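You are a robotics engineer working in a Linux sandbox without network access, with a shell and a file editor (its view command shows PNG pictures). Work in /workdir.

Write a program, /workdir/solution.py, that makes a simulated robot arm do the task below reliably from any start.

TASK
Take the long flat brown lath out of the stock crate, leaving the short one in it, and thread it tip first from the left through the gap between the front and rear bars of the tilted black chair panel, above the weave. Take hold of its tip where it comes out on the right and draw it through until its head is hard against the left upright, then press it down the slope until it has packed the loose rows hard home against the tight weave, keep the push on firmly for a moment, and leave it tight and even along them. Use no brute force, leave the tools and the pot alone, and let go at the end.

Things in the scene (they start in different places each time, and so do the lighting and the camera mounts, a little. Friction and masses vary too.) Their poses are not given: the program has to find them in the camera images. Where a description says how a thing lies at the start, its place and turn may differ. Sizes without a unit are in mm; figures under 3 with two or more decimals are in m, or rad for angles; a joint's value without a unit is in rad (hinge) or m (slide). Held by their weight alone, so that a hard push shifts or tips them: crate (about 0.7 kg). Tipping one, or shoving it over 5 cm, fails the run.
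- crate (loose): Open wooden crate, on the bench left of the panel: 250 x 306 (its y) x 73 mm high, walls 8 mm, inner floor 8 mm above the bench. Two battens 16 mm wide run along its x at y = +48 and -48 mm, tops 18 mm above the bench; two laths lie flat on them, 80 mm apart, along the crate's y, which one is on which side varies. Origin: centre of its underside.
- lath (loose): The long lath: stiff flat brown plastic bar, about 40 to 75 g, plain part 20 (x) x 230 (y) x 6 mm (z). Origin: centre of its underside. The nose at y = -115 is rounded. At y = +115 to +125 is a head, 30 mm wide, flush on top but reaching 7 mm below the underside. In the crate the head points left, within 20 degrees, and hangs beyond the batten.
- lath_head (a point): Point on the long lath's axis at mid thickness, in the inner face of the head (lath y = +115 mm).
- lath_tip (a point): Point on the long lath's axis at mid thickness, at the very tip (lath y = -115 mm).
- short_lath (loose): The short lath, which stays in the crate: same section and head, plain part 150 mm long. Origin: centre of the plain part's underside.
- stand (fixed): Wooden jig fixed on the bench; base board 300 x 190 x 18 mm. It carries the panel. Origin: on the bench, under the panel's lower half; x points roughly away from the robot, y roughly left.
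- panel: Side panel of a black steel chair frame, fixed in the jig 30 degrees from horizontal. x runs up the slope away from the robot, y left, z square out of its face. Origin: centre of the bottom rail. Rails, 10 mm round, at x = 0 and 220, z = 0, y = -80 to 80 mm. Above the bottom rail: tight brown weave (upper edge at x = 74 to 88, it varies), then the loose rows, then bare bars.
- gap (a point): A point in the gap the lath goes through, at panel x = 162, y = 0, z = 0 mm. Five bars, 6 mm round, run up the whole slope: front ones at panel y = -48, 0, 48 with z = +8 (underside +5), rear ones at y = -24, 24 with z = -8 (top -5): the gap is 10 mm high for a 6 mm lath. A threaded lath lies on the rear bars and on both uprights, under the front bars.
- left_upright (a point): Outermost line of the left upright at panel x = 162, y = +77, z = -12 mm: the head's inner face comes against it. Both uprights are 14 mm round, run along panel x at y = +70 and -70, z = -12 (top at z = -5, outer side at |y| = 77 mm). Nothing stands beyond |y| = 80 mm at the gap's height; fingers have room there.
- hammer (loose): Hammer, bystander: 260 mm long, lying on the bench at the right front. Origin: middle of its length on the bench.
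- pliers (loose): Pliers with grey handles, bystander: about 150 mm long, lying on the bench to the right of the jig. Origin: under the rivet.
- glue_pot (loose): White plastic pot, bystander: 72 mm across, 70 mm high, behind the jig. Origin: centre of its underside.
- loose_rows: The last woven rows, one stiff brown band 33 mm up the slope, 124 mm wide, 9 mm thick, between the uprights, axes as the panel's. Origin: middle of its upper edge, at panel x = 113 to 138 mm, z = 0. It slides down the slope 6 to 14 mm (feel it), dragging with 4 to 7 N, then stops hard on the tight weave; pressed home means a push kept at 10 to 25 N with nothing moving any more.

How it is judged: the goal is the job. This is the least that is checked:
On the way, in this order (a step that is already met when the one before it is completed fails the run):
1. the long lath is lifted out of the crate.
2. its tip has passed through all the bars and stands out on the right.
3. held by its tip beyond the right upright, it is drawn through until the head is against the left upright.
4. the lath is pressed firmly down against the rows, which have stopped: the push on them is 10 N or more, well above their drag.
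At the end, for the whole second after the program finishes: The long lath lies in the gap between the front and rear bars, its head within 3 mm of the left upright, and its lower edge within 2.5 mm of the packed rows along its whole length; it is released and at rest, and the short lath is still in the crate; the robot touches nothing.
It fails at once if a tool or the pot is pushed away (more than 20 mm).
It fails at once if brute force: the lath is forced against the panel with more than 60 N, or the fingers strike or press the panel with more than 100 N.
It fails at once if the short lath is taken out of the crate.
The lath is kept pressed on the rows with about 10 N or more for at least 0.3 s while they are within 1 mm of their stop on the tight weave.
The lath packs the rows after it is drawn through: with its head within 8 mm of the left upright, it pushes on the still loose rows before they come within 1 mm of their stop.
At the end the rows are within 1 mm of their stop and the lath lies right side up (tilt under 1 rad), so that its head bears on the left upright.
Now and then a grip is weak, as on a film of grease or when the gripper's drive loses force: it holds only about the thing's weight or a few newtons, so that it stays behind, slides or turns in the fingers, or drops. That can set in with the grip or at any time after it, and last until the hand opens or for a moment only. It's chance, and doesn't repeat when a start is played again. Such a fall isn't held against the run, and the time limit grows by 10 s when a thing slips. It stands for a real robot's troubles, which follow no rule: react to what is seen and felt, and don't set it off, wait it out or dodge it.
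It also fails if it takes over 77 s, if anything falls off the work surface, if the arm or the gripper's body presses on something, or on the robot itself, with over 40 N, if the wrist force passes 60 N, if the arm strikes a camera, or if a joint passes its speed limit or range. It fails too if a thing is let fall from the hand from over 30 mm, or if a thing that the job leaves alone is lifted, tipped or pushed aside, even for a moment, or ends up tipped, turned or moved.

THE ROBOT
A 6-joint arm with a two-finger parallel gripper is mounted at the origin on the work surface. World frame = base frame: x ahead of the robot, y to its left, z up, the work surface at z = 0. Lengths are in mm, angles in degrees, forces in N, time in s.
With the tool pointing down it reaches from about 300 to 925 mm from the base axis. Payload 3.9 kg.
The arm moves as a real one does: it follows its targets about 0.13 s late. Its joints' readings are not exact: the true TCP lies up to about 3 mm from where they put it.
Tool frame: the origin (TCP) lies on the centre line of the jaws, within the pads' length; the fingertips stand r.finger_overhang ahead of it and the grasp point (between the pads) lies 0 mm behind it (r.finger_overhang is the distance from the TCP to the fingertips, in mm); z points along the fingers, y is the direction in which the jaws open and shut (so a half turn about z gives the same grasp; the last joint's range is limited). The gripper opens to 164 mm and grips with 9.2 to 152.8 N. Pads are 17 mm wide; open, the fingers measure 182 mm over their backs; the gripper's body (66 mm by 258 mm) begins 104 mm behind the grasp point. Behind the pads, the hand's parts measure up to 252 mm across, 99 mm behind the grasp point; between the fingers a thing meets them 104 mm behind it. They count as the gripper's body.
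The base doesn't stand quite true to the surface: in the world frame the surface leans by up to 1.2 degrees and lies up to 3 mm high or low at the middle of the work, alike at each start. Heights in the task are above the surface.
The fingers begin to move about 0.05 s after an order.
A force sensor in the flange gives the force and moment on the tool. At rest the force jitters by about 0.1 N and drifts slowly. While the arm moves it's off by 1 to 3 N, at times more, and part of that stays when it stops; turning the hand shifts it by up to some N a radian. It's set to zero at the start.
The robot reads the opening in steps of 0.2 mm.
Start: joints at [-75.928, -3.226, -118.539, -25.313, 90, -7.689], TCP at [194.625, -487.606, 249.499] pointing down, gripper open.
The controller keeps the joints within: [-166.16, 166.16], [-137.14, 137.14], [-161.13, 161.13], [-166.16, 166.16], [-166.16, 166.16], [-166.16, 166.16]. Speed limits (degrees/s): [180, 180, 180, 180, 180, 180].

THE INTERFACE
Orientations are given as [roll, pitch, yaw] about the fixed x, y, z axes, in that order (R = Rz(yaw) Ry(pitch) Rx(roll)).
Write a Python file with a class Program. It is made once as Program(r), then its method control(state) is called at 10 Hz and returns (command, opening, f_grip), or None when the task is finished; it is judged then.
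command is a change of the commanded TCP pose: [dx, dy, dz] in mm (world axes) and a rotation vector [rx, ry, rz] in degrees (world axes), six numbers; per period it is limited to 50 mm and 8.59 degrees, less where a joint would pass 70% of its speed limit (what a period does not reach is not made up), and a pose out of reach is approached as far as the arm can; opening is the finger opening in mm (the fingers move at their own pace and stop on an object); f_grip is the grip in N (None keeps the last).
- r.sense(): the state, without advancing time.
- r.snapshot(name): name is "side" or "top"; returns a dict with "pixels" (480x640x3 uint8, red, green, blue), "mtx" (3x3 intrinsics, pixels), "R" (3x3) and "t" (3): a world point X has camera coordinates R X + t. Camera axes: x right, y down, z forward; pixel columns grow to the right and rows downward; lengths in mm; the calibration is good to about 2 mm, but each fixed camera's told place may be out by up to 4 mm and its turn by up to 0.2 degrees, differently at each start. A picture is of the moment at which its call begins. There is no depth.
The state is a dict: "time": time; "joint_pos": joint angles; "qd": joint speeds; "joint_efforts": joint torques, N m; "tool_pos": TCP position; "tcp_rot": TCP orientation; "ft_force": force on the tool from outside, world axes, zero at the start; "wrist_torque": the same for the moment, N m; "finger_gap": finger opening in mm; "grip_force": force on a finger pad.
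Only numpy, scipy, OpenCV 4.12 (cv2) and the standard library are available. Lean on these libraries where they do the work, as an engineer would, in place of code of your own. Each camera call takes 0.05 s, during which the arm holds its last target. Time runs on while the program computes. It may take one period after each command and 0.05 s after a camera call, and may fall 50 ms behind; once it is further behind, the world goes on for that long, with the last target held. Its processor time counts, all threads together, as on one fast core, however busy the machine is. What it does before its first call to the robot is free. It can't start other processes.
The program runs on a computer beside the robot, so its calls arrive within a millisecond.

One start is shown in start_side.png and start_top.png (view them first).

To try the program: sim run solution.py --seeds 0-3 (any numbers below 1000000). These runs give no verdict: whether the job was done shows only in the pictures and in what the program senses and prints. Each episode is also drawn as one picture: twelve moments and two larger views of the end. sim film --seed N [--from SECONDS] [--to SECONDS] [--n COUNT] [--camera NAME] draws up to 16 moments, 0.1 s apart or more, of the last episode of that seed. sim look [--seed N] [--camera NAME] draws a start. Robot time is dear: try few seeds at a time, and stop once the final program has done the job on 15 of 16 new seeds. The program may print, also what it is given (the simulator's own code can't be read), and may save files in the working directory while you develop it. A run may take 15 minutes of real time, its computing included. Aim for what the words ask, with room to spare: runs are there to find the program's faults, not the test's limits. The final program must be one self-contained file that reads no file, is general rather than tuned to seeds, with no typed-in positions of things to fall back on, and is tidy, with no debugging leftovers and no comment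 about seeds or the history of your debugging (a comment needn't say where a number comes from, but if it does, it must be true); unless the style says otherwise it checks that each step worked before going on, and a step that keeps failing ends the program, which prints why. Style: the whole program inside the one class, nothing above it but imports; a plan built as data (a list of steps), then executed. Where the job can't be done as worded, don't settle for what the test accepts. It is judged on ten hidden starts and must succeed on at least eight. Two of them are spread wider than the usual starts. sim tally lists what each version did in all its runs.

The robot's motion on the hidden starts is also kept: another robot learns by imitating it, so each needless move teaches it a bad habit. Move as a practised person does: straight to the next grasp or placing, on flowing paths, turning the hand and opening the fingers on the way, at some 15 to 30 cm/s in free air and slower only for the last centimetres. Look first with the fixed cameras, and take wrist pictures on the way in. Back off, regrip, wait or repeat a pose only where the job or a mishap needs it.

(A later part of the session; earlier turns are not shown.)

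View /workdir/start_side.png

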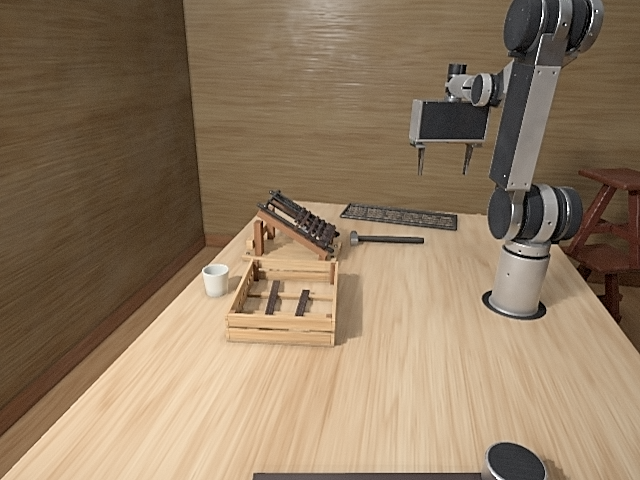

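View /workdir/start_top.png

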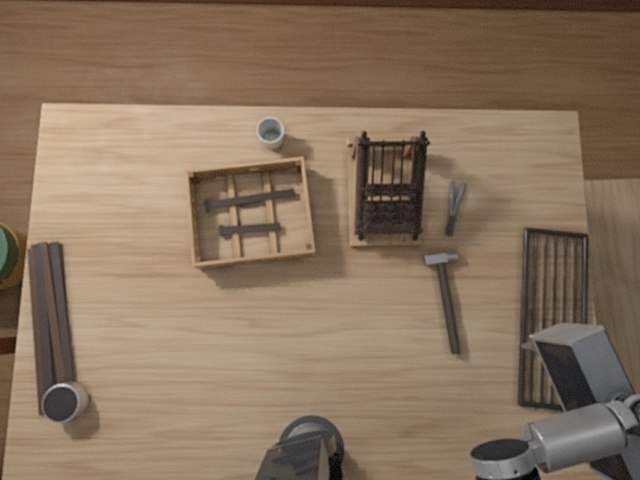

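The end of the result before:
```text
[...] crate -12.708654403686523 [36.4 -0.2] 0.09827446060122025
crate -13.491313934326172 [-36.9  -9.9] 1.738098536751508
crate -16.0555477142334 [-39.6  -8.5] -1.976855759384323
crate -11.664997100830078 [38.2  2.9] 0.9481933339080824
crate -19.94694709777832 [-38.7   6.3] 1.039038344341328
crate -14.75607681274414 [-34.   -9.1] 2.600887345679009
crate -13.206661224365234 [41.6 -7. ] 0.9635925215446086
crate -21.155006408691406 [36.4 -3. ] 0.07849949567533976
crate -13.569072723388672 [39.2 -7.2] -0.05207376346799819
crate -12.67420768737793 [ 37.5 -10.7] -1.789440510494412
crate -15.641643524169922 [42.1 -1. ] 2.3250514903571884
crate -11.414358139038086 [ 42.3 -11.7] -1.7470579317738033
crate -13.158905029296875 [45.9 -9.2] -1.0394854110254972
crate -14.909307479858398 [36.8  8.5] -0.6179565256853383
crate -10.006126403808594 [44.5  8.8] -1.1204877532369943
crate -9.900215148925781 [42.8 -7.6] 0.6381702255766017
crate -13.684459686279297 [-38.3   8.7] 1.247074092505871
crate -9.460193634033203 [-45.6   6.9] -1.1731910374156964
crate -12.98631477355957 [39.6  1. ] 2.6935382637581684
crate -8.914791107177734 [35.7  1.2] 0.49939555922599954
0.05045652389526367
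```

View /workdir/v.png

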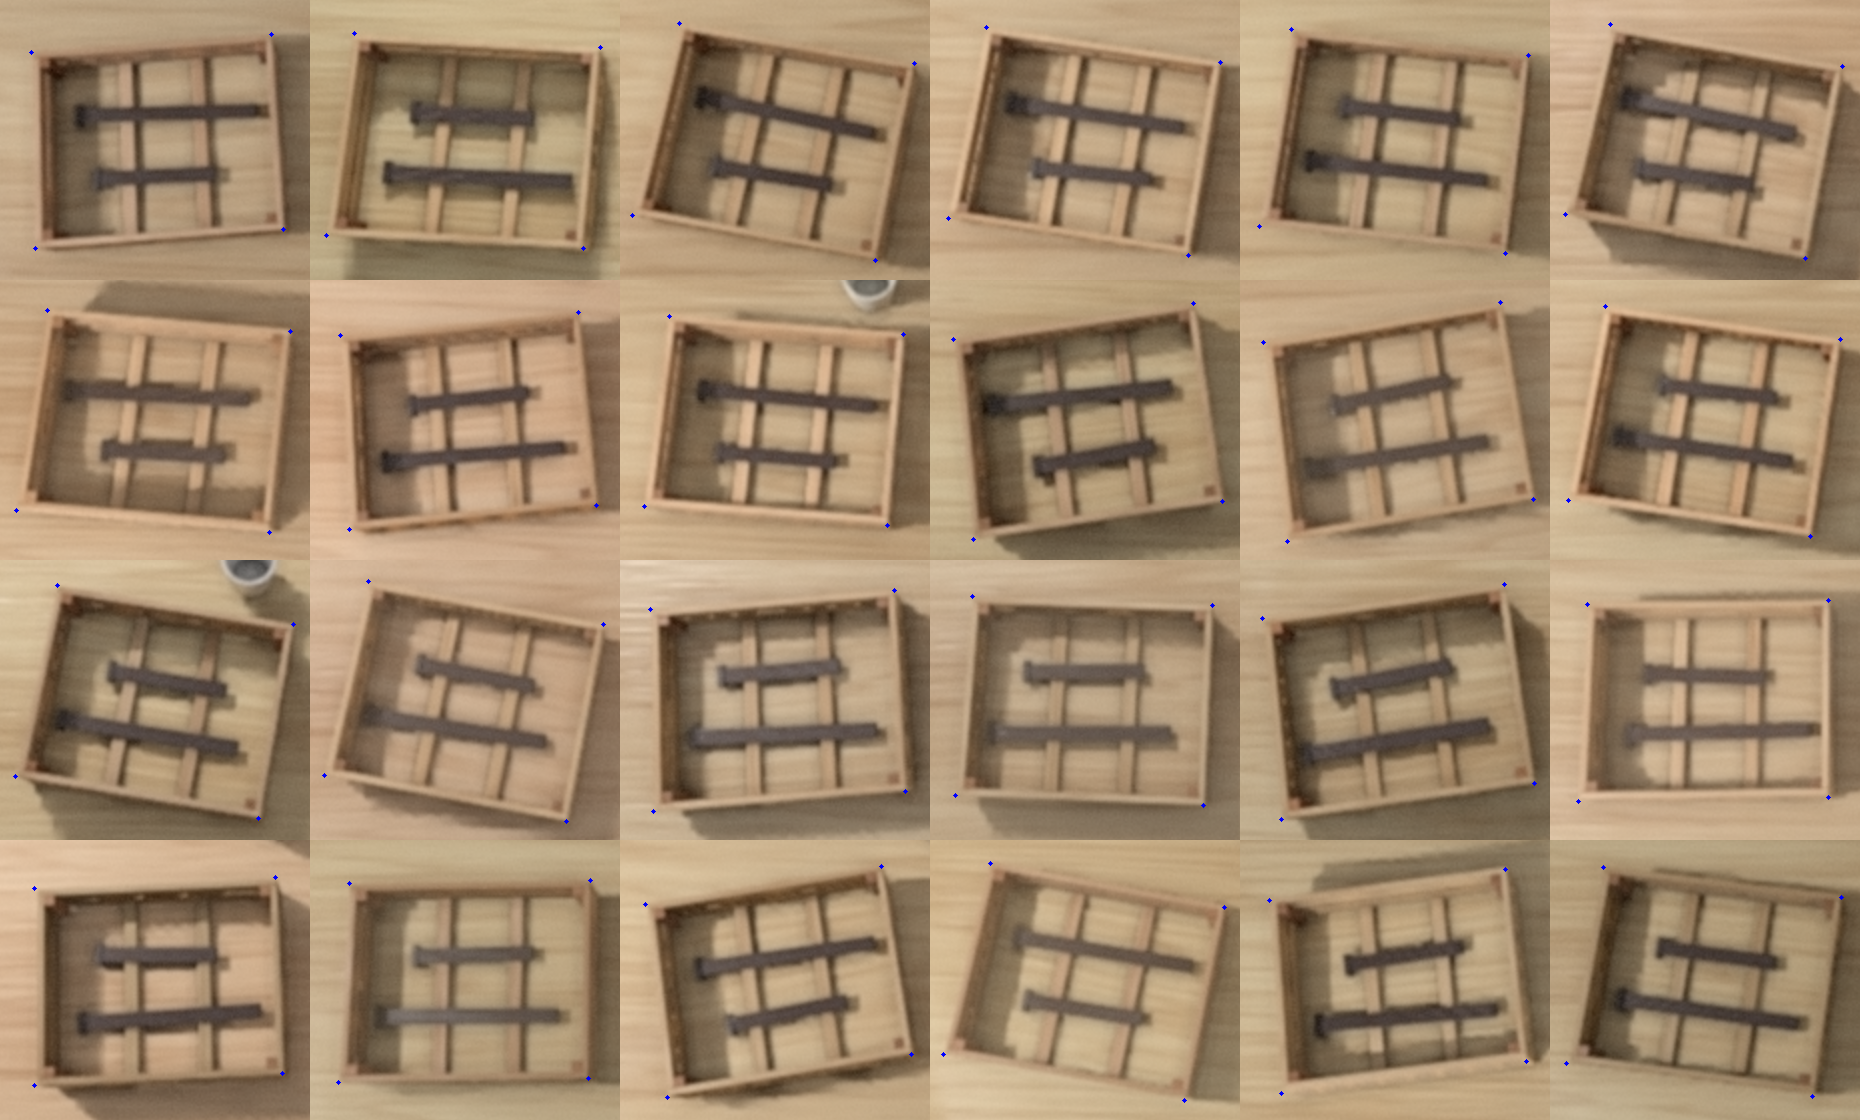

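```bash
cd /workdir; cat > solution.py <<'E'
import cv2
import numpy as np
from scipy.ndimage import map_coordinates
from scipy.optimize import least_squares, linprog, minimize
from scipy.spatial.transform import Rotation
from scipy.special import ndtr


class Program:
    """Threads the long lath through the chair panel, draws it home and packs the rows with it.

    Steps are generators that yield one hand pose (position, axes) per control period. The hand's
    axes are those of the lath it holds: x across the jaws, y towards the head, z up the fingers.
    """

    # Each step, with the remedy for its failure. A remedy returns the step to go on with.
    PLAN = [
        ("survey", None),
        ("pick", "recover_lath"),
        ("carry", "recover_lath"),
        ("feel_upright", "recover_lath"),
        ("thread", "recover_threading"),
        ("lay_by_rows", "recover_threading"),
        ("take_tip", "recover_tip"),
        ("draw", "recover_tip"),
        ("press", "recover_tip"),
        ("let_go", None),
    ]
    TRIES = 3

    DT = 0.1
    UP = np.array([0.0, 0.0, 1.0])
    TOOL_IN_HAND = np.array([[0.0, -1, 0], [-1, 0, 0], [0, 0, -1]])
    BENCH_PLANE = (-0.0157, -0.006, 13.2)  # z = a x + b y + c, measured by touching the bench
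    PANEL_HEIGHT = 75.0   # bottom rail above the bench
    LATH_HEIGHT = 21.0    # middle of a lath on the battens, above the bench
    HOLD = np.array([0.0, 95.0, 4.0])  # TCP from the middle of the carried lath
    REACH = 210.0         # from there to the tip
    THREADED_Y = 95.0     # panel y of the fingers once the lath is pushed in
    TIP_HOLD_Y = -98.0    # panel y at which the tip is taken
    TIP_OUT_Y = -103.0    # the tip must stand out at least so far for that
    TIP_HOME_Y = -153.0   # panel y of the tip with the head on the upright
    GRIP = 150.0
    PUSH, PULL = 17.0, 1.5  # force on the rows, and on the head meanwhile
    PAD_TWIST = 43.0      # N m / rad, the lath's springiness between the pads

    class Mishap(Exception):
        """A step has not worked."""

    def __init__(self, r):
        self.r = r
        self.state = r.sense()
        self.pos, self.rot = self.measured()
        self.opening = self.state["finger_gap"]
        self.zero = np.zeros(6)
        normal = (-self.BENCH_PLANE[0], -self.BENCH_PLANE[1], 1)
        self.bench = Rotation.align_vectors([normal], [self.UP])[0].as_matrix()
        self.poses = self.execute()

    def control(self, state):
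        self.state = state
        pose = next(self.poses, None)
        if pose is None:
            return None
        turn = Rotation.from_matrix(pose[1] @ self.rot.T).as_rotvec(degrees=True)
        command = np.r_[pose[0] - self.pos, turn]
        self.pos, self.rot = pose
        return command, self.opening, self.GRIP

    def execute(self):
        names = [name for name, _ in self.PLAN]
        failures = dict.fromkeys(names, 0)
        index = 0
        while index < len(names):
            self.step, remedy = self.PLAN[index]
            try:
                yield from getattr(self, self.step)()
                index += 1
            except self.Mishap as mishap:
                print(f"{self.state['time']:.1f} s, {self.step}: {mishap}")
                failures[self.step] += 1
                try:
                    self.require(remedy and failures[self.step] < self.TRIES, f"{self.step} cannot be done")
                    index = names.index((yield from getattr(self, remedy)()))
                except self.Mishap as reason:
                    print(f"Giving up: {reason}")
                    return
        print("The lath is threaded, drawn home and packed.")

    def require(self, condition, otherwise):
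        if not condition:
            raise self.Mishap(otherwise)

    # ---------------------------------------------------------------- steps

    def survey(self):
        self.first = self.look()
        self.origin, self.axes = self.find_panel()
        self.rows = self.find_rows()
        self.lath = self.slot = self.find_lath(self.first)
        self.lath_wood, self.empty = self.paint_out_lath()
        yield from self.wait(1)

    def pick(self):
        centre, axes = self.lath
        hold = centre + axes @ self.HOLD
        legs = [(hold + 110 * self.UP, axes, 280), (hold + 25 * self.UP, axes, 200), (hold, axes, 70)]
        past_panel = self.at(110, 110, 0)[1]
        if self.pos[1] < past_panel:
            x = np.interp(past_panel, (self.pos[1], hold[1]), (self.pos[0], hold[0]))
            legs.insert(0, (np.array([max(x, 400), past_panel, self.pos[2]]), axes, 280))
        self.opening = 56
        yield from self.path(*legs)
        yield from self.close()

    def carry(self):
        x = self.rows + 24
        for pose in self.path((self.pos + 100 * self.UP, self.rot, 180),
                              (self.at(x, self.REACH + 85, 38), self.axes, 220),
                              (self.at(x, self.REACH + 61, 14), self.axes, 100)):
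            self.check_grip()
            yield pose

    def feel_upright(self):
        """Lowers the tip onto the left upright, whose top is level with the floor of the gap."""
        yield from self.wait(1)
        yield from self.tare()
        heights, forces = [], []
        while len(forces) < 5 or np.mean(forces[-2:]) - np.mean(forces[:4]) < 1.5:
            self.check_grip()
            self.require(self.where()[2] > -17, "the tip finds no upright")
            yield self.nudge(0, 0, -1.1)
            heights.append(self.where(self.measured()[0])[2])
            forces.append(self.load()[0, 2])

        def spring(p):
            offset, stiffness, touch = p
            return offset + stiffness * np.maximum(touch - heights, 0) - forces

        touch = least_squares(spring, (0, 0.3, heights[-1] + 5)).x[2]
        self.require(touch < 11, "the tip touches too early")
        self.level = touch + 1.5
        yield from self.path((self.at(*self.where()[:2], self.level), self.axes, 40), blend=2)

    def thread(self):
        """Pushes the lath in, giving way to the bars, and looks for its tip on the right."""
        stride = 0.0
        while (left := self.where()[1] - self.THREADED_Y) > 0.1:
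            force = self.load()[0]
            self.require(self.holding(), "the lath has left the fingers")
            self.require(force[1] < 7, "the lath jams")
            stride = min(stride + 2, 6, 1 + 0.4 * left, left)
            yield self.nudge(0, -stride, self.give(force[2], 0.1, 1.2))
        yield from self.wait(2)
        self.level = self.where()[2]
        self.tip = self.find_tip(self.look(1))
        self.require(self.tip[1] < self.TIP_OUT_Y, "the tip does not stand out far enough")
        self.camera_shift = self.where()[0] - self.tip[0]

    def lay_by_rows(self):
        """Lets go of the lath just above the rows, so that it has no room to slide."""
        way = max(self.tip[0] - (self.rows + 16), 0)
        for pose in self.path((self.pos + self.axes @ (-way, 0, -1), self.axes, 25), blend=2):
            if self.load()[0, 0] > 3:
                break
            yield pose
        yield from self.wait(1)
        self.tip_hold = np.array([self.where(self.measured()[0])[0], self.TIP_HOLD_Y, self.level - 2])
        yield from self.release()

    def take_tip(self):
        x, y, z = self.tip_hold
        legs = [(self.at(x, y, z), self.axes, 100)]
        if self.where()[1] > y:
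            legs[:0] = [(self.at(*self.where()[:2], z + 55), self.axes, 170), (self.at(x, y, z + 55), self.axes, 260)]
        yield from self.path(*legs)
        yield from self.tare()
        yield from self.close()

    def draw(self):
        """Pulls on the tip until the head stops on the left upright."""
        home = self.where()[1] + self.TIP_HOME_Y - self.tip[1]
        yield self.nudge(0, -1, 0.5)
        while (force := self.load()[0])[1] < 6:
            left = self.where()[1] - home
            self.check_grip()
            self.require(left > -9, "the tip slides in the fingers")
            yield self.nudge(0, -np.clip(0.35 * (left - 3), 1, 4), self.give(force[2], 0.03, 1))
        self.require(self.where(self.measured()[0])[1] - home < 10, "the lath sticks before its head is home")

    def press(self):
        """Pushes down the slope until nothing moves, and keeps the push on.

        The hand turns so that the push bears near the middle of the rows, which it can only do
        with the lath flush along them. A light pull keeps the head on the upright.
        """
        start = self.where(self.measured()[0])
        kept = []
        for _ in range(120):
            force, moment = self.load()
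            x, y, _ = self.where(self.measured()[0])
            self.check_grip()
            self.require(y > start[1] - 4, "the tip slides in the fingers")
            self.require(x > start[0] - 35, "the rows do not stop")
            uneven = -moment[2] - force[0] * (-15 - y) / 1000
            kept = kept + [x] if abs(force[0] - self.PUSH) < 3 and abs(uneven) < 0.3 else []
            if len(kept) >= 9 and np.ptp(kept[-9:]) < 0.4:
                return
            turn = np.clip(-0.3 * uneven / self.PAD_TWIST, -0.006, 0.006)
            yield self.nudge(np.clip(0.06 * (force[0] - self.PUSH), -0.9, 0.9) + 40 * turn,
                             np.clip(0.08 * (force[1] - self.PULL), -0.5, 0.7 if y < start[1] + 0.5 else 0),
                             self.give(force[2], 0.02, 1), turn)
        raise self.Mishap("the push does not settle")

    def let_go(self):
        yield from self.ease_off()
        yield from self.release()
        yield from self.path((self.pos + 60 * self.axes[:, 2], self.rot, 170))

    # ---------------------------------------------------------------- remedies

    def recover_lath(self):
        """Lays the lath back where it came from while it still hangs in the fingers, then starts anew."""
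        centre, axes = self.lath
        hold = centre + axes @ self.HOLD + 2 * self.UP
        legs = [(hold + min(20, self.pos[2] - hold[2]) * self.UP, axes, 150), (hold, axes, 70)]
        if np.linalg.norm((self.pos - hold)[:2]) > 10:
            legs.insert(0, (hold + 95 * self.UP, axes, 180))
        for pose in self.path(*legs):
            if not self.holding():
                break
            yield pose
        return (yield from self.look_again())

    def recover_threading(self):
        """Backs a jammed lath out; otherwise leaves it in the gap and takes a new hold."""
        x, y, z = self.where()
        if self.holding() and self.load()[0, 1] > 4:
            for pose in self.path((self.at(x, self.REACH + 66, z), self.axes, 80),
                                  (self.at(x, self.REACH + 85, 38), self.axes, 100)):
                if not self.holding():
                    break
                yield pose
            return (yield from self.recover_lath())
        return (yield from self.look_again())

    def recover_tip(self):
        """Lets go, draws the open fingers off the tip to see it, and takes it afresh."""
        yield from self.ease_off()
        yield from self.release()
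        yield from self.path((self.at(self.where()[0], -205, self.level - 2), self.axes, 150))
        yield from self.wait(1)
        self.tip = self.find_tip(self.look())
        if self.tip[1] >= self.TIP_OUT_Y:
            return (yield from self.look_again())
        self.tip_hold = np.array([self.tip[0] + self.camera_shift + 1.5,
                                  min(self.tip[1] + 16, self.TIP_HOLD_Y), self.level - 2])
        return "take_tip"

    def look_again(self):
        """Takes the arm out of the camera's way, finds the lath, and gets it ready for a step."""
        for _ in range(2):
            yield from self.release()
            aside = np.array([450, self.slot[0][1] + 250, 290])
            yield from self.path((self.pos + 100 * self.rot[:, 2], self.rot, 200), (aside, self.bench, 280))
            yield from self.wait(1)
            view = self.look()
            ends = self.find_stray(view)
            head, tip = (self.where(self.on_sight_line(end, self.at(0, 0, -2), self.axes[:, 2])) for end in ends)
            if tip[1] < 50 and head[1] > 80 and self.rows < tip[0] < 215:
                return (yield from self.retake_in_gap(head, tip))
            crate = self.find_crate()
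            centre, axes = self.resting_pose(ends, crate)
            on_battens = abs(axes[2, 1] - self.bench[2, 1]) < 0.01 and axes[1, 1] > 0.87
            if on_battens and self.room(view, crate, centre + self.HOLD[1] * axes[:, 1], axes) > 10:
                self.lath = self.find_lath(view)
                return "pick"
            yield from self.fetch(view, crate, centre, axes)
        raise self.Mishap("the lath will not lie flat in the crate")

    def retake_in_gap(self, head, tip):
        """Takes a partly threaded lath by its head end again and squares it to the panel."""
        passed = [bar for bar in (48, 0, -48) if bar > tip[1]]
        droop = np.degrees(4 / (70 - min(passed))) if tip[1] > -55 else 0
        skew = np.degrees(np.arctan2(tip[0] - head[0], head[1] - tip[1]))
        axes = self.axes @ self.about("z", skew) @ self.about("x", -droop)
        on_upright = self.at(np.interp(70, (tip[1], head[1]), (tip[0], head[0])), 70, self.level - 1.5)
        out = max(np.linalg.norm(head - tip) * (head[1] - 70) / (head[1] - tip[1]) - 30, self.THREADED_Y - 70)
        hold = on_upright + out * axes[:, 1]
        yield from self.path((hold + 60 * axes[:, 2], axes, 250), (hold, axes, 80))
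        yield from self.close()
        yield from self.path((self.at(self.rows + 24, 70 + out, self.level), self.axes, 40))
        yield from self.tare()
        return "thread"

    def fetch(self, view, crate, centre, axes):
        """Takes the lath wherever the fingers have room, and lays it back on the battens."""
        spots = centre + np.arange(90, -80, -5)[:, None] * axes[:, 1]
        rooms = [min(self.room(view, crate, spot, axes), 16) for spot in spots]
        self.require(max(rooms) > 6, "the fingers have no room beside the lath")
        best = np.flatnonzero(rooms >= np.max(rooms) - 0.5)
        spot = spots[best[len(best) // 2]]
        hold = spot + (16 - max(rooms)) * self.UP
        hand = self.bench @ self.about("z", (self.yaw(axes) + 30) % 180 - 30)
        yield from self.path((np.r_[hold[:2], 150], hand, 250), (hold + 25 * self.UP, hand, 150), (hold, hand, 60))
        yield from self.close()
        slot, slot_axes = self.slot
        middle = slot + slot_axes[:, 1] * ((crate[0] - slot[:2]) @ slot_axes[:2, 1] - 5) + 14 * self.UP
        turn = slot_axes @ axes.T
        place = middle + turn @ (hold - centre)
        for pose in self.path((np.r_[hold[:2], 170], hand, 150), (np.r_[place[:2], 170], turn @ hand, 200),
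                              (place + 25 * self.UP, turn @ hand, 150), (place, turn @ hand, 60)):
            if not self.holding():
                break
            yield pose

    # ---------------------------------------------------------------- hand

    def measured(self):
        tool = Rotation.from_euler("xyz", self.state["tcp_rot"], degrees=True).as_matrix()
        return np.array(self.state["tool_pos"], float), tool @ self.TOOL_IN_HAND.T

    def path(self, *legs, blend=4):
        """Poses through legs of (position, axes, speed), with rounded corners and soft ends."""
        def flat(pos, axes):
            yaw, pitch, roll = Rotation.from_matrix(axes).as_euler("ZYX", degrees=True)
            return np.r_[pos, (yaw + 90) % 360 - 90, pitch, roll]  # the yaw wraps where the wrist cannot go

        poses, times = [flat(self.pos, self.rot)], [0.0]
        for pos, axes, speed in legs:
            poses.append(flat(pos, axes))
            shift, turn = np.linalg.norm((poses[-1] - poses[-2]).reshape(2, 3), axis=1)
            times.append(times[-1] + max(shift / speed, turn / 55, 1e-3))
        clock = np.arange(0, times[-1] + self.DT, self.DT)
        strides = np.diff([np.interp(clock, times, column) for column in np.transpose(poses)])
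        window = np.hanning(blend + 3)[1:-1]
        track = poses[0] + np.cumsum([np.convolve(s, window / window.sum()) for s in strides], 1).T
        return zip(track[:, :3], self.about("ZYX", track[:, 3:]))

    def nudge(self, x, y, z, twist=0.0):
        """The present pose, shifted along the panel's axes and turned about its normal (rad)."""
        turn = Rotation.from_rotvec(twist * self.axes[:, 2]).as_matrix()
        return self.pos + self.axes @ (x, y, z), turn @ self.rot

    def wait(self, periods):
        for _ in range(periods):
            yield self.pos, self.rot

    def close(self):
        """Grips the lath; a grip that comes out weak is taken once more."""
        for last in (False, True):
            self.opening = 0
            for _ in range(7):
                yield from self.wait(1)
                if self.state["grip_force"] > 0.9 * self.GRIP:
                    break
            if last or not self.holding() or self.state["grip_force"] > self.GRIP / 2:
                break
            yield from self.release()
        self.gripped_gap = self.state["finger_gap"]
        self.check_grip()

    def release(self):
        self.opening = 46
        yield from self.wait(2)
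        for _ in range(5):
            if self.state["finger_gap"] > 26:
                return
            yield from self.wait(1)
        raise self.Mishap("the fingers do not open")

    def holding(self):
        return 16 < self.state["finger_gap"] < 23

    def check_grip(self):
        self.require(self.holding(), "the lath is not in the fingers")
        self.require(self.state["grip_force"] > self.GRIP / 2, "the grip is weak")
        self.require(self.state["finger_gap"] > self.gripped_gap - 1.2, "the lath is slipping off the pads")

    def ease_off(self):
        """Unwinds the arm and most of the twist in the pads, so that nothing springs on opening."""
        bend = (self.measured()[0] - self.pos) @ self.axes
        yield from self.path((*self.nudge(*0.8 * bend, 0.6 * self.load()[1, 2] / self.PAD_TWIST), 12), blend=2)
        yield from self.wait(1)

    def wrench(self):
        return np.r_[self.state["ft_force"], self.state["wrist_torque"]]

    def tare(self):
        yield from self.wait(1)
        first = self.wrench()
        yield from self.wait(1)
        self.zero = (first + self.wrench()) / 2

    def load(self):
        """Force and moment since the last tare, in the panel's axes."""
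        return (self.wrench() - self.zero).reshape(2, 3) @ self.axes

    @staticmethod
    def give(force, gain, deadband):
        """How far to yield to a force in one period."""
        return np.clip(gain * (force - np.clip(force, -deadband, deadband)), -0.4, 0.4)

    # ---------------------------------------------------------------- geometry

    @staticmethod
    def about(axes, degrees):
        return Rotation.from_euler(axes, degrees, degrees=True).as_matrix()

    @staticmethod
    def yaw(axes):
        return np.degrees(np.arctan2(axes[1, 0], axes[0, 0]))

    def on_bench(self, x, y, height):
        a, b, c = self.BENCH_PLANE
        return np.stack(np.broadcast_arrays(x, y, a * x + b * y + c + height), -1)

    def at(self, x, y, z):
        """World place of a point of the panel."""
        return self.origin + np.stack(np.broadcast_arrays(x, y, z), -1) @ self.axes.T

    def where(self, point=None):
        """Panel coordinates of a world point, by default of the commanded TCP."""
        return ((self.pos if point is None else point) - self.origin) @ self.axes

    def on_sight_line(self, point, plane_point, normal):
        """Where the camera's line of sight to a point meets a plane."""
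        eye = -self.first["R"].T @ self.first["t"]
        return eye + (point - eye) * ((plane_point - eye) @ normal) / ((point - eye) @ normal)

    def ground(self, places, crate):
        """Height above the bench of the crate or the jig's board at world places."""
        x, y = abs((places[..., :2] - crate[0]) @ crate[1]).T
        inside = (x < 125) & (y < 153)
        jig_x, jig_y = ((places - self.origin) @ self.axes @ self.about("y", 30)).T[:2]
        return np.select([inside & ((x > 116) | (y > 143)), inside & (abs(y - 48) < 8), inside,
                          (abs(jig_x - 100) < 150) & (abs(jig_y) < 95)], [73.0, 18, 8, 18], 0)

    def resting_pose(self, ends, crate):
        """Centre and axes of a lath seen between two ends, lying as low as the ground lets it."""
        share = np.linspace(0, 1, 121)
        weights = np.column_stack([1 - share, share])
        thickness = np.where(share < 0.04, 10, 3)
        heights = (70, 70)
        for _ in range(3):
            points = np.array([self.on_sight_line(end, self.on_bench(0, 0, height), self.bench[:, 2])
                               for end, height in zip(ends, heights)])
            floor = self.ground(weights @ points, crate) + thickness
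            heights = linprog((0.58, 0.42), -weights, -floor).x
        head, tip = points
        along = (head - tip) / np.linalg.norm(head - tip)
        yaw, rise = np.arctan2(-along[0], along[1]), np.arcsin(along[2])
        return (head + tip) / 2 - 5 * along, self.about("ZX", np.degrees([yaw, rise]))

    def room(self, view, crate, spot, axes):
        """Free depth for the open fingers below a spot on the lath."""
        local = np.array([(x, y, 0) for x in np.r_[-36:-17:3, 18:37:3] for y in range(-16, 17, 2)])
        places = spot + local @ self.about("z", self.yaw(axes)).T
        ground = self.ground(places, crate)
        floor = self.on_bench(places[:, 0], places[:, 1], ground)
        other_thing = self.sample(view, "wood", floor) < 1.3 * self.lath_wood
        if abs(self.where(spot)[1]) < 130 or other_thing.mean() > 0.03:
            return 0.0
        return spot[2] - floor[:, 2].max()

    # ---------------------------------------------------------------- vision

    def look(self, count=2):
        """The top view's planes; red minus blue tells wood from the rest even in shade or glare."""
        shots = [self.r.snapshot("top") for _ in range(count)]
        red, green, blue = cv2.split(np.mean([shot["pixels"] for shot in shots], 0, dtype=np.float32))
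        return dict(shots[0], red=red, green=green, wood=red - blue)

    @staticmethod
    def project(view, points):
        u, v, w = np.moveaxis((points @ view["R"].T + view["t"]) @ view["mtx"].T, -1, 0)
        return np.array([u / w, v / w])

    def sample(self, view, plane, points):
        """Values of a picture's plane at world points."""
        return map_coordinates(view[plane], self.project(view, points)[::-1], order=1, mode="nearest")

    def search(self, view, height, outline, half_size, ys):
        """Best match (score, [x, y, yaw]) of a dark outline at some height above the bench."""
        xs = np.arange(220.0, 950, 4)
        plan = self.sample(view, "wood", self.on_bench(xs[:, None], ys, height))
        matches = []
        for yaw in range(-36, 37, 3):
            axes = self.about("z", yaw)[:2, :2]
            n, m = (abs(axes) @ half_size / 4).astype(int)
            grid = 4.0 * np.moveaxis(np.mgrid[-n:n + 1, -m:m + 1], 0, -1) @ axes
            template = cv2.GaussianBlur(-outline(grid[..., 0], grid[..., 1]).astype(np.float32), (0, 0), 1.2)
            _, score, _, (j, i) = cv2.minMaxLoc(cv2.matchTemplate(plan, template, cv2.TM_CCOEFF_NORMED))
            matches.append((score, xs[i + n], ys[j + m], yaw))
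        return max(matches)[0], np.array(max(matches)[1:])

    @staticmethod
    def refine(cost, starts):
        """The (x, y, yaw) of least cost near the best of some starts."""
        start = min(starts, key=cost)
        options = dict(initial_simplex=start + np.eye(4, 3) * (2, 2, 1), xatol=0.03, fatol=0.01)
        return minimize(cost, start, method="Nelder-Mead", options=options).x

    def fit_lines(self, image, lines, pose, starts):
        """Fits a thing's (x, y, yaw) so that its lines, as (point, step aside), are darker than their sides."""
        view = dict(self.first, image=image)
        on, aside = np.array(lines, float).transpose(1, 0, 2)
        points = np.array([on, on + aside, on - aside])

        def cost(p):
            origin, axes = pose(p)
            return self.sample(view, "image", origin + points @ axes.T).mean(1) @ (1, -0.5, -0.5)

        return pose(self.refine(cost, starts))

    def find_panel(self):
        """Origin and axes of the panel: found by its outline, then fitted to its bare rods."""
        height = self.PANEL_HEIGHT + 55

        def outline(x, y):
            x, y = x / np.cos(np.pi / 6) + 110, abs(y)
            weave = (y < 77) & (x > -8) & (x < 125)
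            frame = (abs(y - 70) < 8) & (abs(x - 110) < 135) | (y < 80) & (abs(x - 220) < 6)
            return (weave | frame) + 0.3 * ((y < 60) & (x >= 125) & (x < 214))

        def pose(p):
            axes = self.bench @ self.about("ZY", (p[2], -30))
            return self.on_bench(p[0], p[1], height) - 110 * axes[:, 0], axes

        score, guess = self.search(self.first, height, outline, (135, 105), np.arange(-520.0, 400, 4))
        self.require(score > 0.5, "the panel is not to be seen")
        bars = ((-48, 8), (-24, -8), (0, 8), (24, -8), (48, 8))
        rods = [((x, y, z), (0, 7, 0)) for x in range(144, 210, 3) for y, z in bars]
        rods += [((220, y, 0), (10, 0, 0)) for y in range(-56, 57, 2)]
        rods += [((x, y, -12), (0, 12, 0)) for x in np.r_[-22:-9, 232:245] for y in (-70, 70)]
        image = cv2.GaussianBlur(self.first["red"], (0, 0), 0.6) + self.first["wood"]
        return self.fit_lines(image, rods, pose, guess + np.mgrid[-4:5:4, -6:7:3, -4:5:2].reshape(3, -1).T)

    def find_rows(self):
        """Panel x of the upper edge of the loose rows."""
        xs = np.arange(100.0, 152)
        profile = self.sample(self.first, "red", self.at(xs[:, None], np.arange(-40, 41, 2), 4)).mean(1)
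        rise = np.convolve(profile, np.repeat([1, 0, -1], [5, 1, 5]), "valid")
        return xs[5 + rise.argmax()]

    def find_lath(self, view):
        """Centre and axes of the long lath where it lies on the battens."""
        def outline(x, y, blur=2.0):
            plain = ndtr((10 - abs(x)) / blur) * ndtr((115 - abs(y)) / blur)
            return plain + ndtr((15 - abs(x)) / blur) * (ndtr((y - 115) / blur) - ndtr((y - 125) / blur))

        score, guess = self.search(view, self.LATH_HEIGHT, outline, (28, 152), np.arange(self.origin[1] + 60, 760, 4))
        self.require(score > 0.55, "the long lath is not to be seen")
        local = np.mgrid[-22:23:2, -132:141:2].reshape(2, -1).T
        places = guess[:2] + local @ self.about("z", guess[2])[:2, :2].T
        seen = self.sample(view, "wood", self.on_bench(*places.T, self.LATH_HEIGHT))

        def misfit(p):
            cover = outline(*((places - p[:2]) @ self.about("z", p[2])[:2, :2]).T, blur=7.0)
            shades = np.column_stack([cover] + [(1 - cover) * (local[:, 1] / 100) ** k for k in range(3)])
            return shades @ np.linalg.lstsq(shades, seen, rcond=None)[0] - seen

        x, y, yaw = least_squares(misfit, guess, max_nfev=10).x
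        return self.on_bench(x, y, self.LATH_HEIGHT), self.bench @ self.about("z", yaw)

    def find_crate(self):
        """Centre (x, y) and plane axes of the crate, fitted to its rim and battens."""
        def pose(p):
            return self.on_bench(p[0], p[1], 0), self.bench @ self.about("z", p[2])

        lines = [((x, y, 73), (11, 0, 0)) for x in (-121, 121) for y in range(-140, 141, 8)]
        lines += [((x, y, 73), (0, 11, 0)) for y in (-149, 149) for x in range(-112, 113, 8)]
        lines += [((x, y, 18), (0, 15, 0)) for y in (-48, 48) for x in range(-100, 101, 8)]
        centre, axes = self.slot
        starts = [np.r_[(centre + axes @ (x, y, 0))[:2], self.yaw(axes) + turn]
                  for x in np.r_[-52:-27:6, 28:53:6] for y in range(-18, 19, 6) for turn in range(-4, 5, 2)]
        centre, axes = self.fit_lines(0.75 * self.first["green"] - self.first["red"], lines, pose, starts)
        return centre[:2], axes[:2, :2]

    def paint_out_lath(self):
        """The lath's shade, and the first picture as it would be without the lath."""
        centre, axes = self.slot
        shade = np.median(self.sample(self.first, "wood", centre + np.arange(-90, 91)[:, None] * axes[:, 1]))
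        corners = centre + np.array([(-24, -128, 0), (24, -128, 0), (24, 138, 0), (-24, 138, 0)]) @ axes.T
        mask = np.zeros(self.first["wood"].shape, np.uint8)
        cv2.fillConvexPoly(mask, self.project(self.first, corners).T.round().astype(np.int32), 1)
        wood = cv2.inpaint(self.first["wood"].clip(0, 255).astype(np.uint8), mask, 3, cv2.INPAINT_TELEA)
        return shade, dict(self.first, wood=wood.astype(np.float32))

    def lath_evidence(self, view, points):
        """About 1 where a lath now hides wood, below 0 where wood still shows, 0 over dark things."""
        now, before = (self.sample(v, "wood", points) for v in (view, self.empty))
        contrast = np.percentile(before, 75) - self.lath_wood
        return ((now - before) ** 2 - (now - self.lath_wood) ** 2) / contrast ** 2

    def find_tip(self, view):
        """Panel x and y of the threaded lath's tip."""
        xs, ys = self.rows + np.arange(-15.0, 50), np.arange(20.0, -163, -1)
        evidence = cv2.blur(self.lath_evidence(view, self.at(xs[:, None], ys, -2)), (1, 19)).cumsum(1)
        i, j = np.unravel_index(evidence.argmax(), evidence.shape)
        return np.array([xs[i], ys[j]])

    def find_stray(self, view):
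        """Points on the lines of sight to the head and the tip of a lath lying anywhere."""
        height = 45.0
        xs, ys = np.arange(250.0, 880, 4), np.arange(self.origin[1] - 180, self.slot[0][1] + 200, 4)
        plan = self.lath_evidence(view, self.on_bench(xs[:, None], ys, height)).clip(-0.3, 1).astype(np.float32)
        grid = 4.0 * np.moveaxis(np.mgrid[-31:32, -31:32], 0, -1)
        matches = []
        for yaw in range(-90, 90, 3):
            x, y = np.moveaxis(abs(grid @ self.about("z", yaw)[:2, :2]), -1, 0)
            bar, sides = (x < 8) & (y < 115), (abs(x - 24) < 6) & (y < 115)
            fit = (cv2.filter2D(plan, -1, bar / bar.sum(), borderType=cv2.BORDER_CONSTANT)
                   - 2 * cv2.filter2D(plan.clip(0, 1), -1, sides / sides.sum(), borderType=cv2.BORDER_CONSTANT))
            _, score, _, (j, i) = cv2.minMaxLoc(fit)
            matches.append((score, xs[i], ys[j], yaw))
        score, *guess = max(matches)
        self.require(score > 0.2, "the long lath is not to be seen")

        def strip(p, width, length):
            local = np.moveaxis(np.mgrid[-width:width + 1:width, -length:length + 1], 0, -1)
            return self.on_bench(*np.moveaxis(p[:2] + local @ self.about("z", p[2])[:2, :2].T, -1, 0), height)

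        pose = self.refine(lambda p: -self.lath_evidence(view, strip(p, 8, 110)).mean(), [np.array(guess)])
        line = strip(pose, 4, 170)
        total = (self.lath_evidence(view, line).mean(0) - 0.02).cumsum()
        return line[1, [170 + total[170:].argmax(), total[:170].argmin()]]
E
cat > t.py <<'E'
import pickle,glob,os,time,numpy as np,cv2
from solution import Program
np.set_printoptions(precision=1,suppress=True)
class R:
    def sense(s): return dict(tool_pos=[0,0,0],tcp_rot=[180,0,0],finger_gap=1)
    def snapshot(s,n): return s.v
r=R();ims=[]
for f in sorted(glob.glob('d/drop*'),key=os.path.getmtime):
    d=pickle.load(open(f,'rb'));r.v=d['first'];P=Program(r);t=time.time();next(P.survey());t0=time.time()-t;t=time.time()
    r.v=d['top'];v=P.look();e=P.find_stray(v);cr=P.find_crate();c,A=P.resting_pose(e,cr)
    spots=c+np.arange(90,-80,-10)[:,None]*A[:,1]
    print('%.2f %.2f'%(t0,time.time()-t),'len %.0f'%np.linalg.norm(e[0]-e[1]),c,'yaw %.0f rise %.1f'%(P.yaw(A),np.degrees(np.arcsin(A[2,1]))),np.array([P.room(v,cr,s,A) for s in spots]).round())
    out=[]
    for im,vw in zip(d['rgb'],(v,d['side'])):
        im=cv2.resize(im,None,fx=2,fy=2,interpolation=cv2.INTER_CUBIC)
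        for u in P.project(vw,c+np.array([125,60,0,-60,-115])[:,None]*A[:,1]).T*2+.5: cv2.circle(im,tuple(u.round().astype(int).tolist()),2,(0,255,0),-1)
        out.append(im)
    ims.append(np.hstack([out[0][240:680,320:840],out[1][360:800,340:800]]))
cv2.imwrite('v.png',np.vstack([np.hstack(ims[i:i+2]) for i in range(0,len(ims),2)])[...,::-1])
E
OMP_NUM_THREADS=1 python3 t.py
```

View /workdir/v.png

```text
0.08 0.28 len 222 [565.9 195.5  53.5] yaw 1 rise -15.3 [ 9. 11. 24. 26. 29. 31. 34. 27. 29. 32. 34. 37. 49. 52. 55. 57. 60.]
0.07 0.25 len 288 [550.4 176.6  82.9] yaw 9 rise 1.2 [0. 0. 0. 0. 0. 0. 0. 0. 0. 0. 0. 0. 0. 0. 0. 0. 0.]
0.07 0.25 len 231 [584.2 172.4  23.7] yaw -68 rise -2.2 [1. 1. 1. 1. 1. 2. 2. 2. 2. 3. 0. 0. 0. 0. 0. 4. 4.]
0.07 0.27 len 261 [579.  195.9  49.7] yaw -10 rise 16.5 [ 0.  0. 59. 46. 43. 40. 37. 34. 41. 38. 35. 32. 29. 16. 14. 11.  8.]
0.07 0.27 len 224 [569.2 -41.2  59.9] yaw 12 rise 17.5 [ 0.  0.  0.  0.  0.  0.  0.  0.  0.  0. 52. 49. 46. 43. 40. 36.  0.]
0.07 0.27 len 232 [473.5 -36.6  48.6] yaw -36 rise 19.2 [ -0.  -4.  -7. -10. -14.  56.  52.  49.  45.  42.  39.  35.  32.  28.
  25.  22.  18.]
0.07 0.26 len 288 [593.7 153.9  82.4] yaw -5 rise 1.1 [0. 0. 0. 0. 0. 0. 0. 0. 0. 0. 0. 0. 0. 0. 0. 0. 0.]
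0.07 0.27 len 213 [651.5  87.5  43.9] yaw 52 rise 20.3 [-2. -5. -8. 61. 58. 54. 51. 48. 44. 41. 37. 34. 31. 27. 24. 21. 17.]
```

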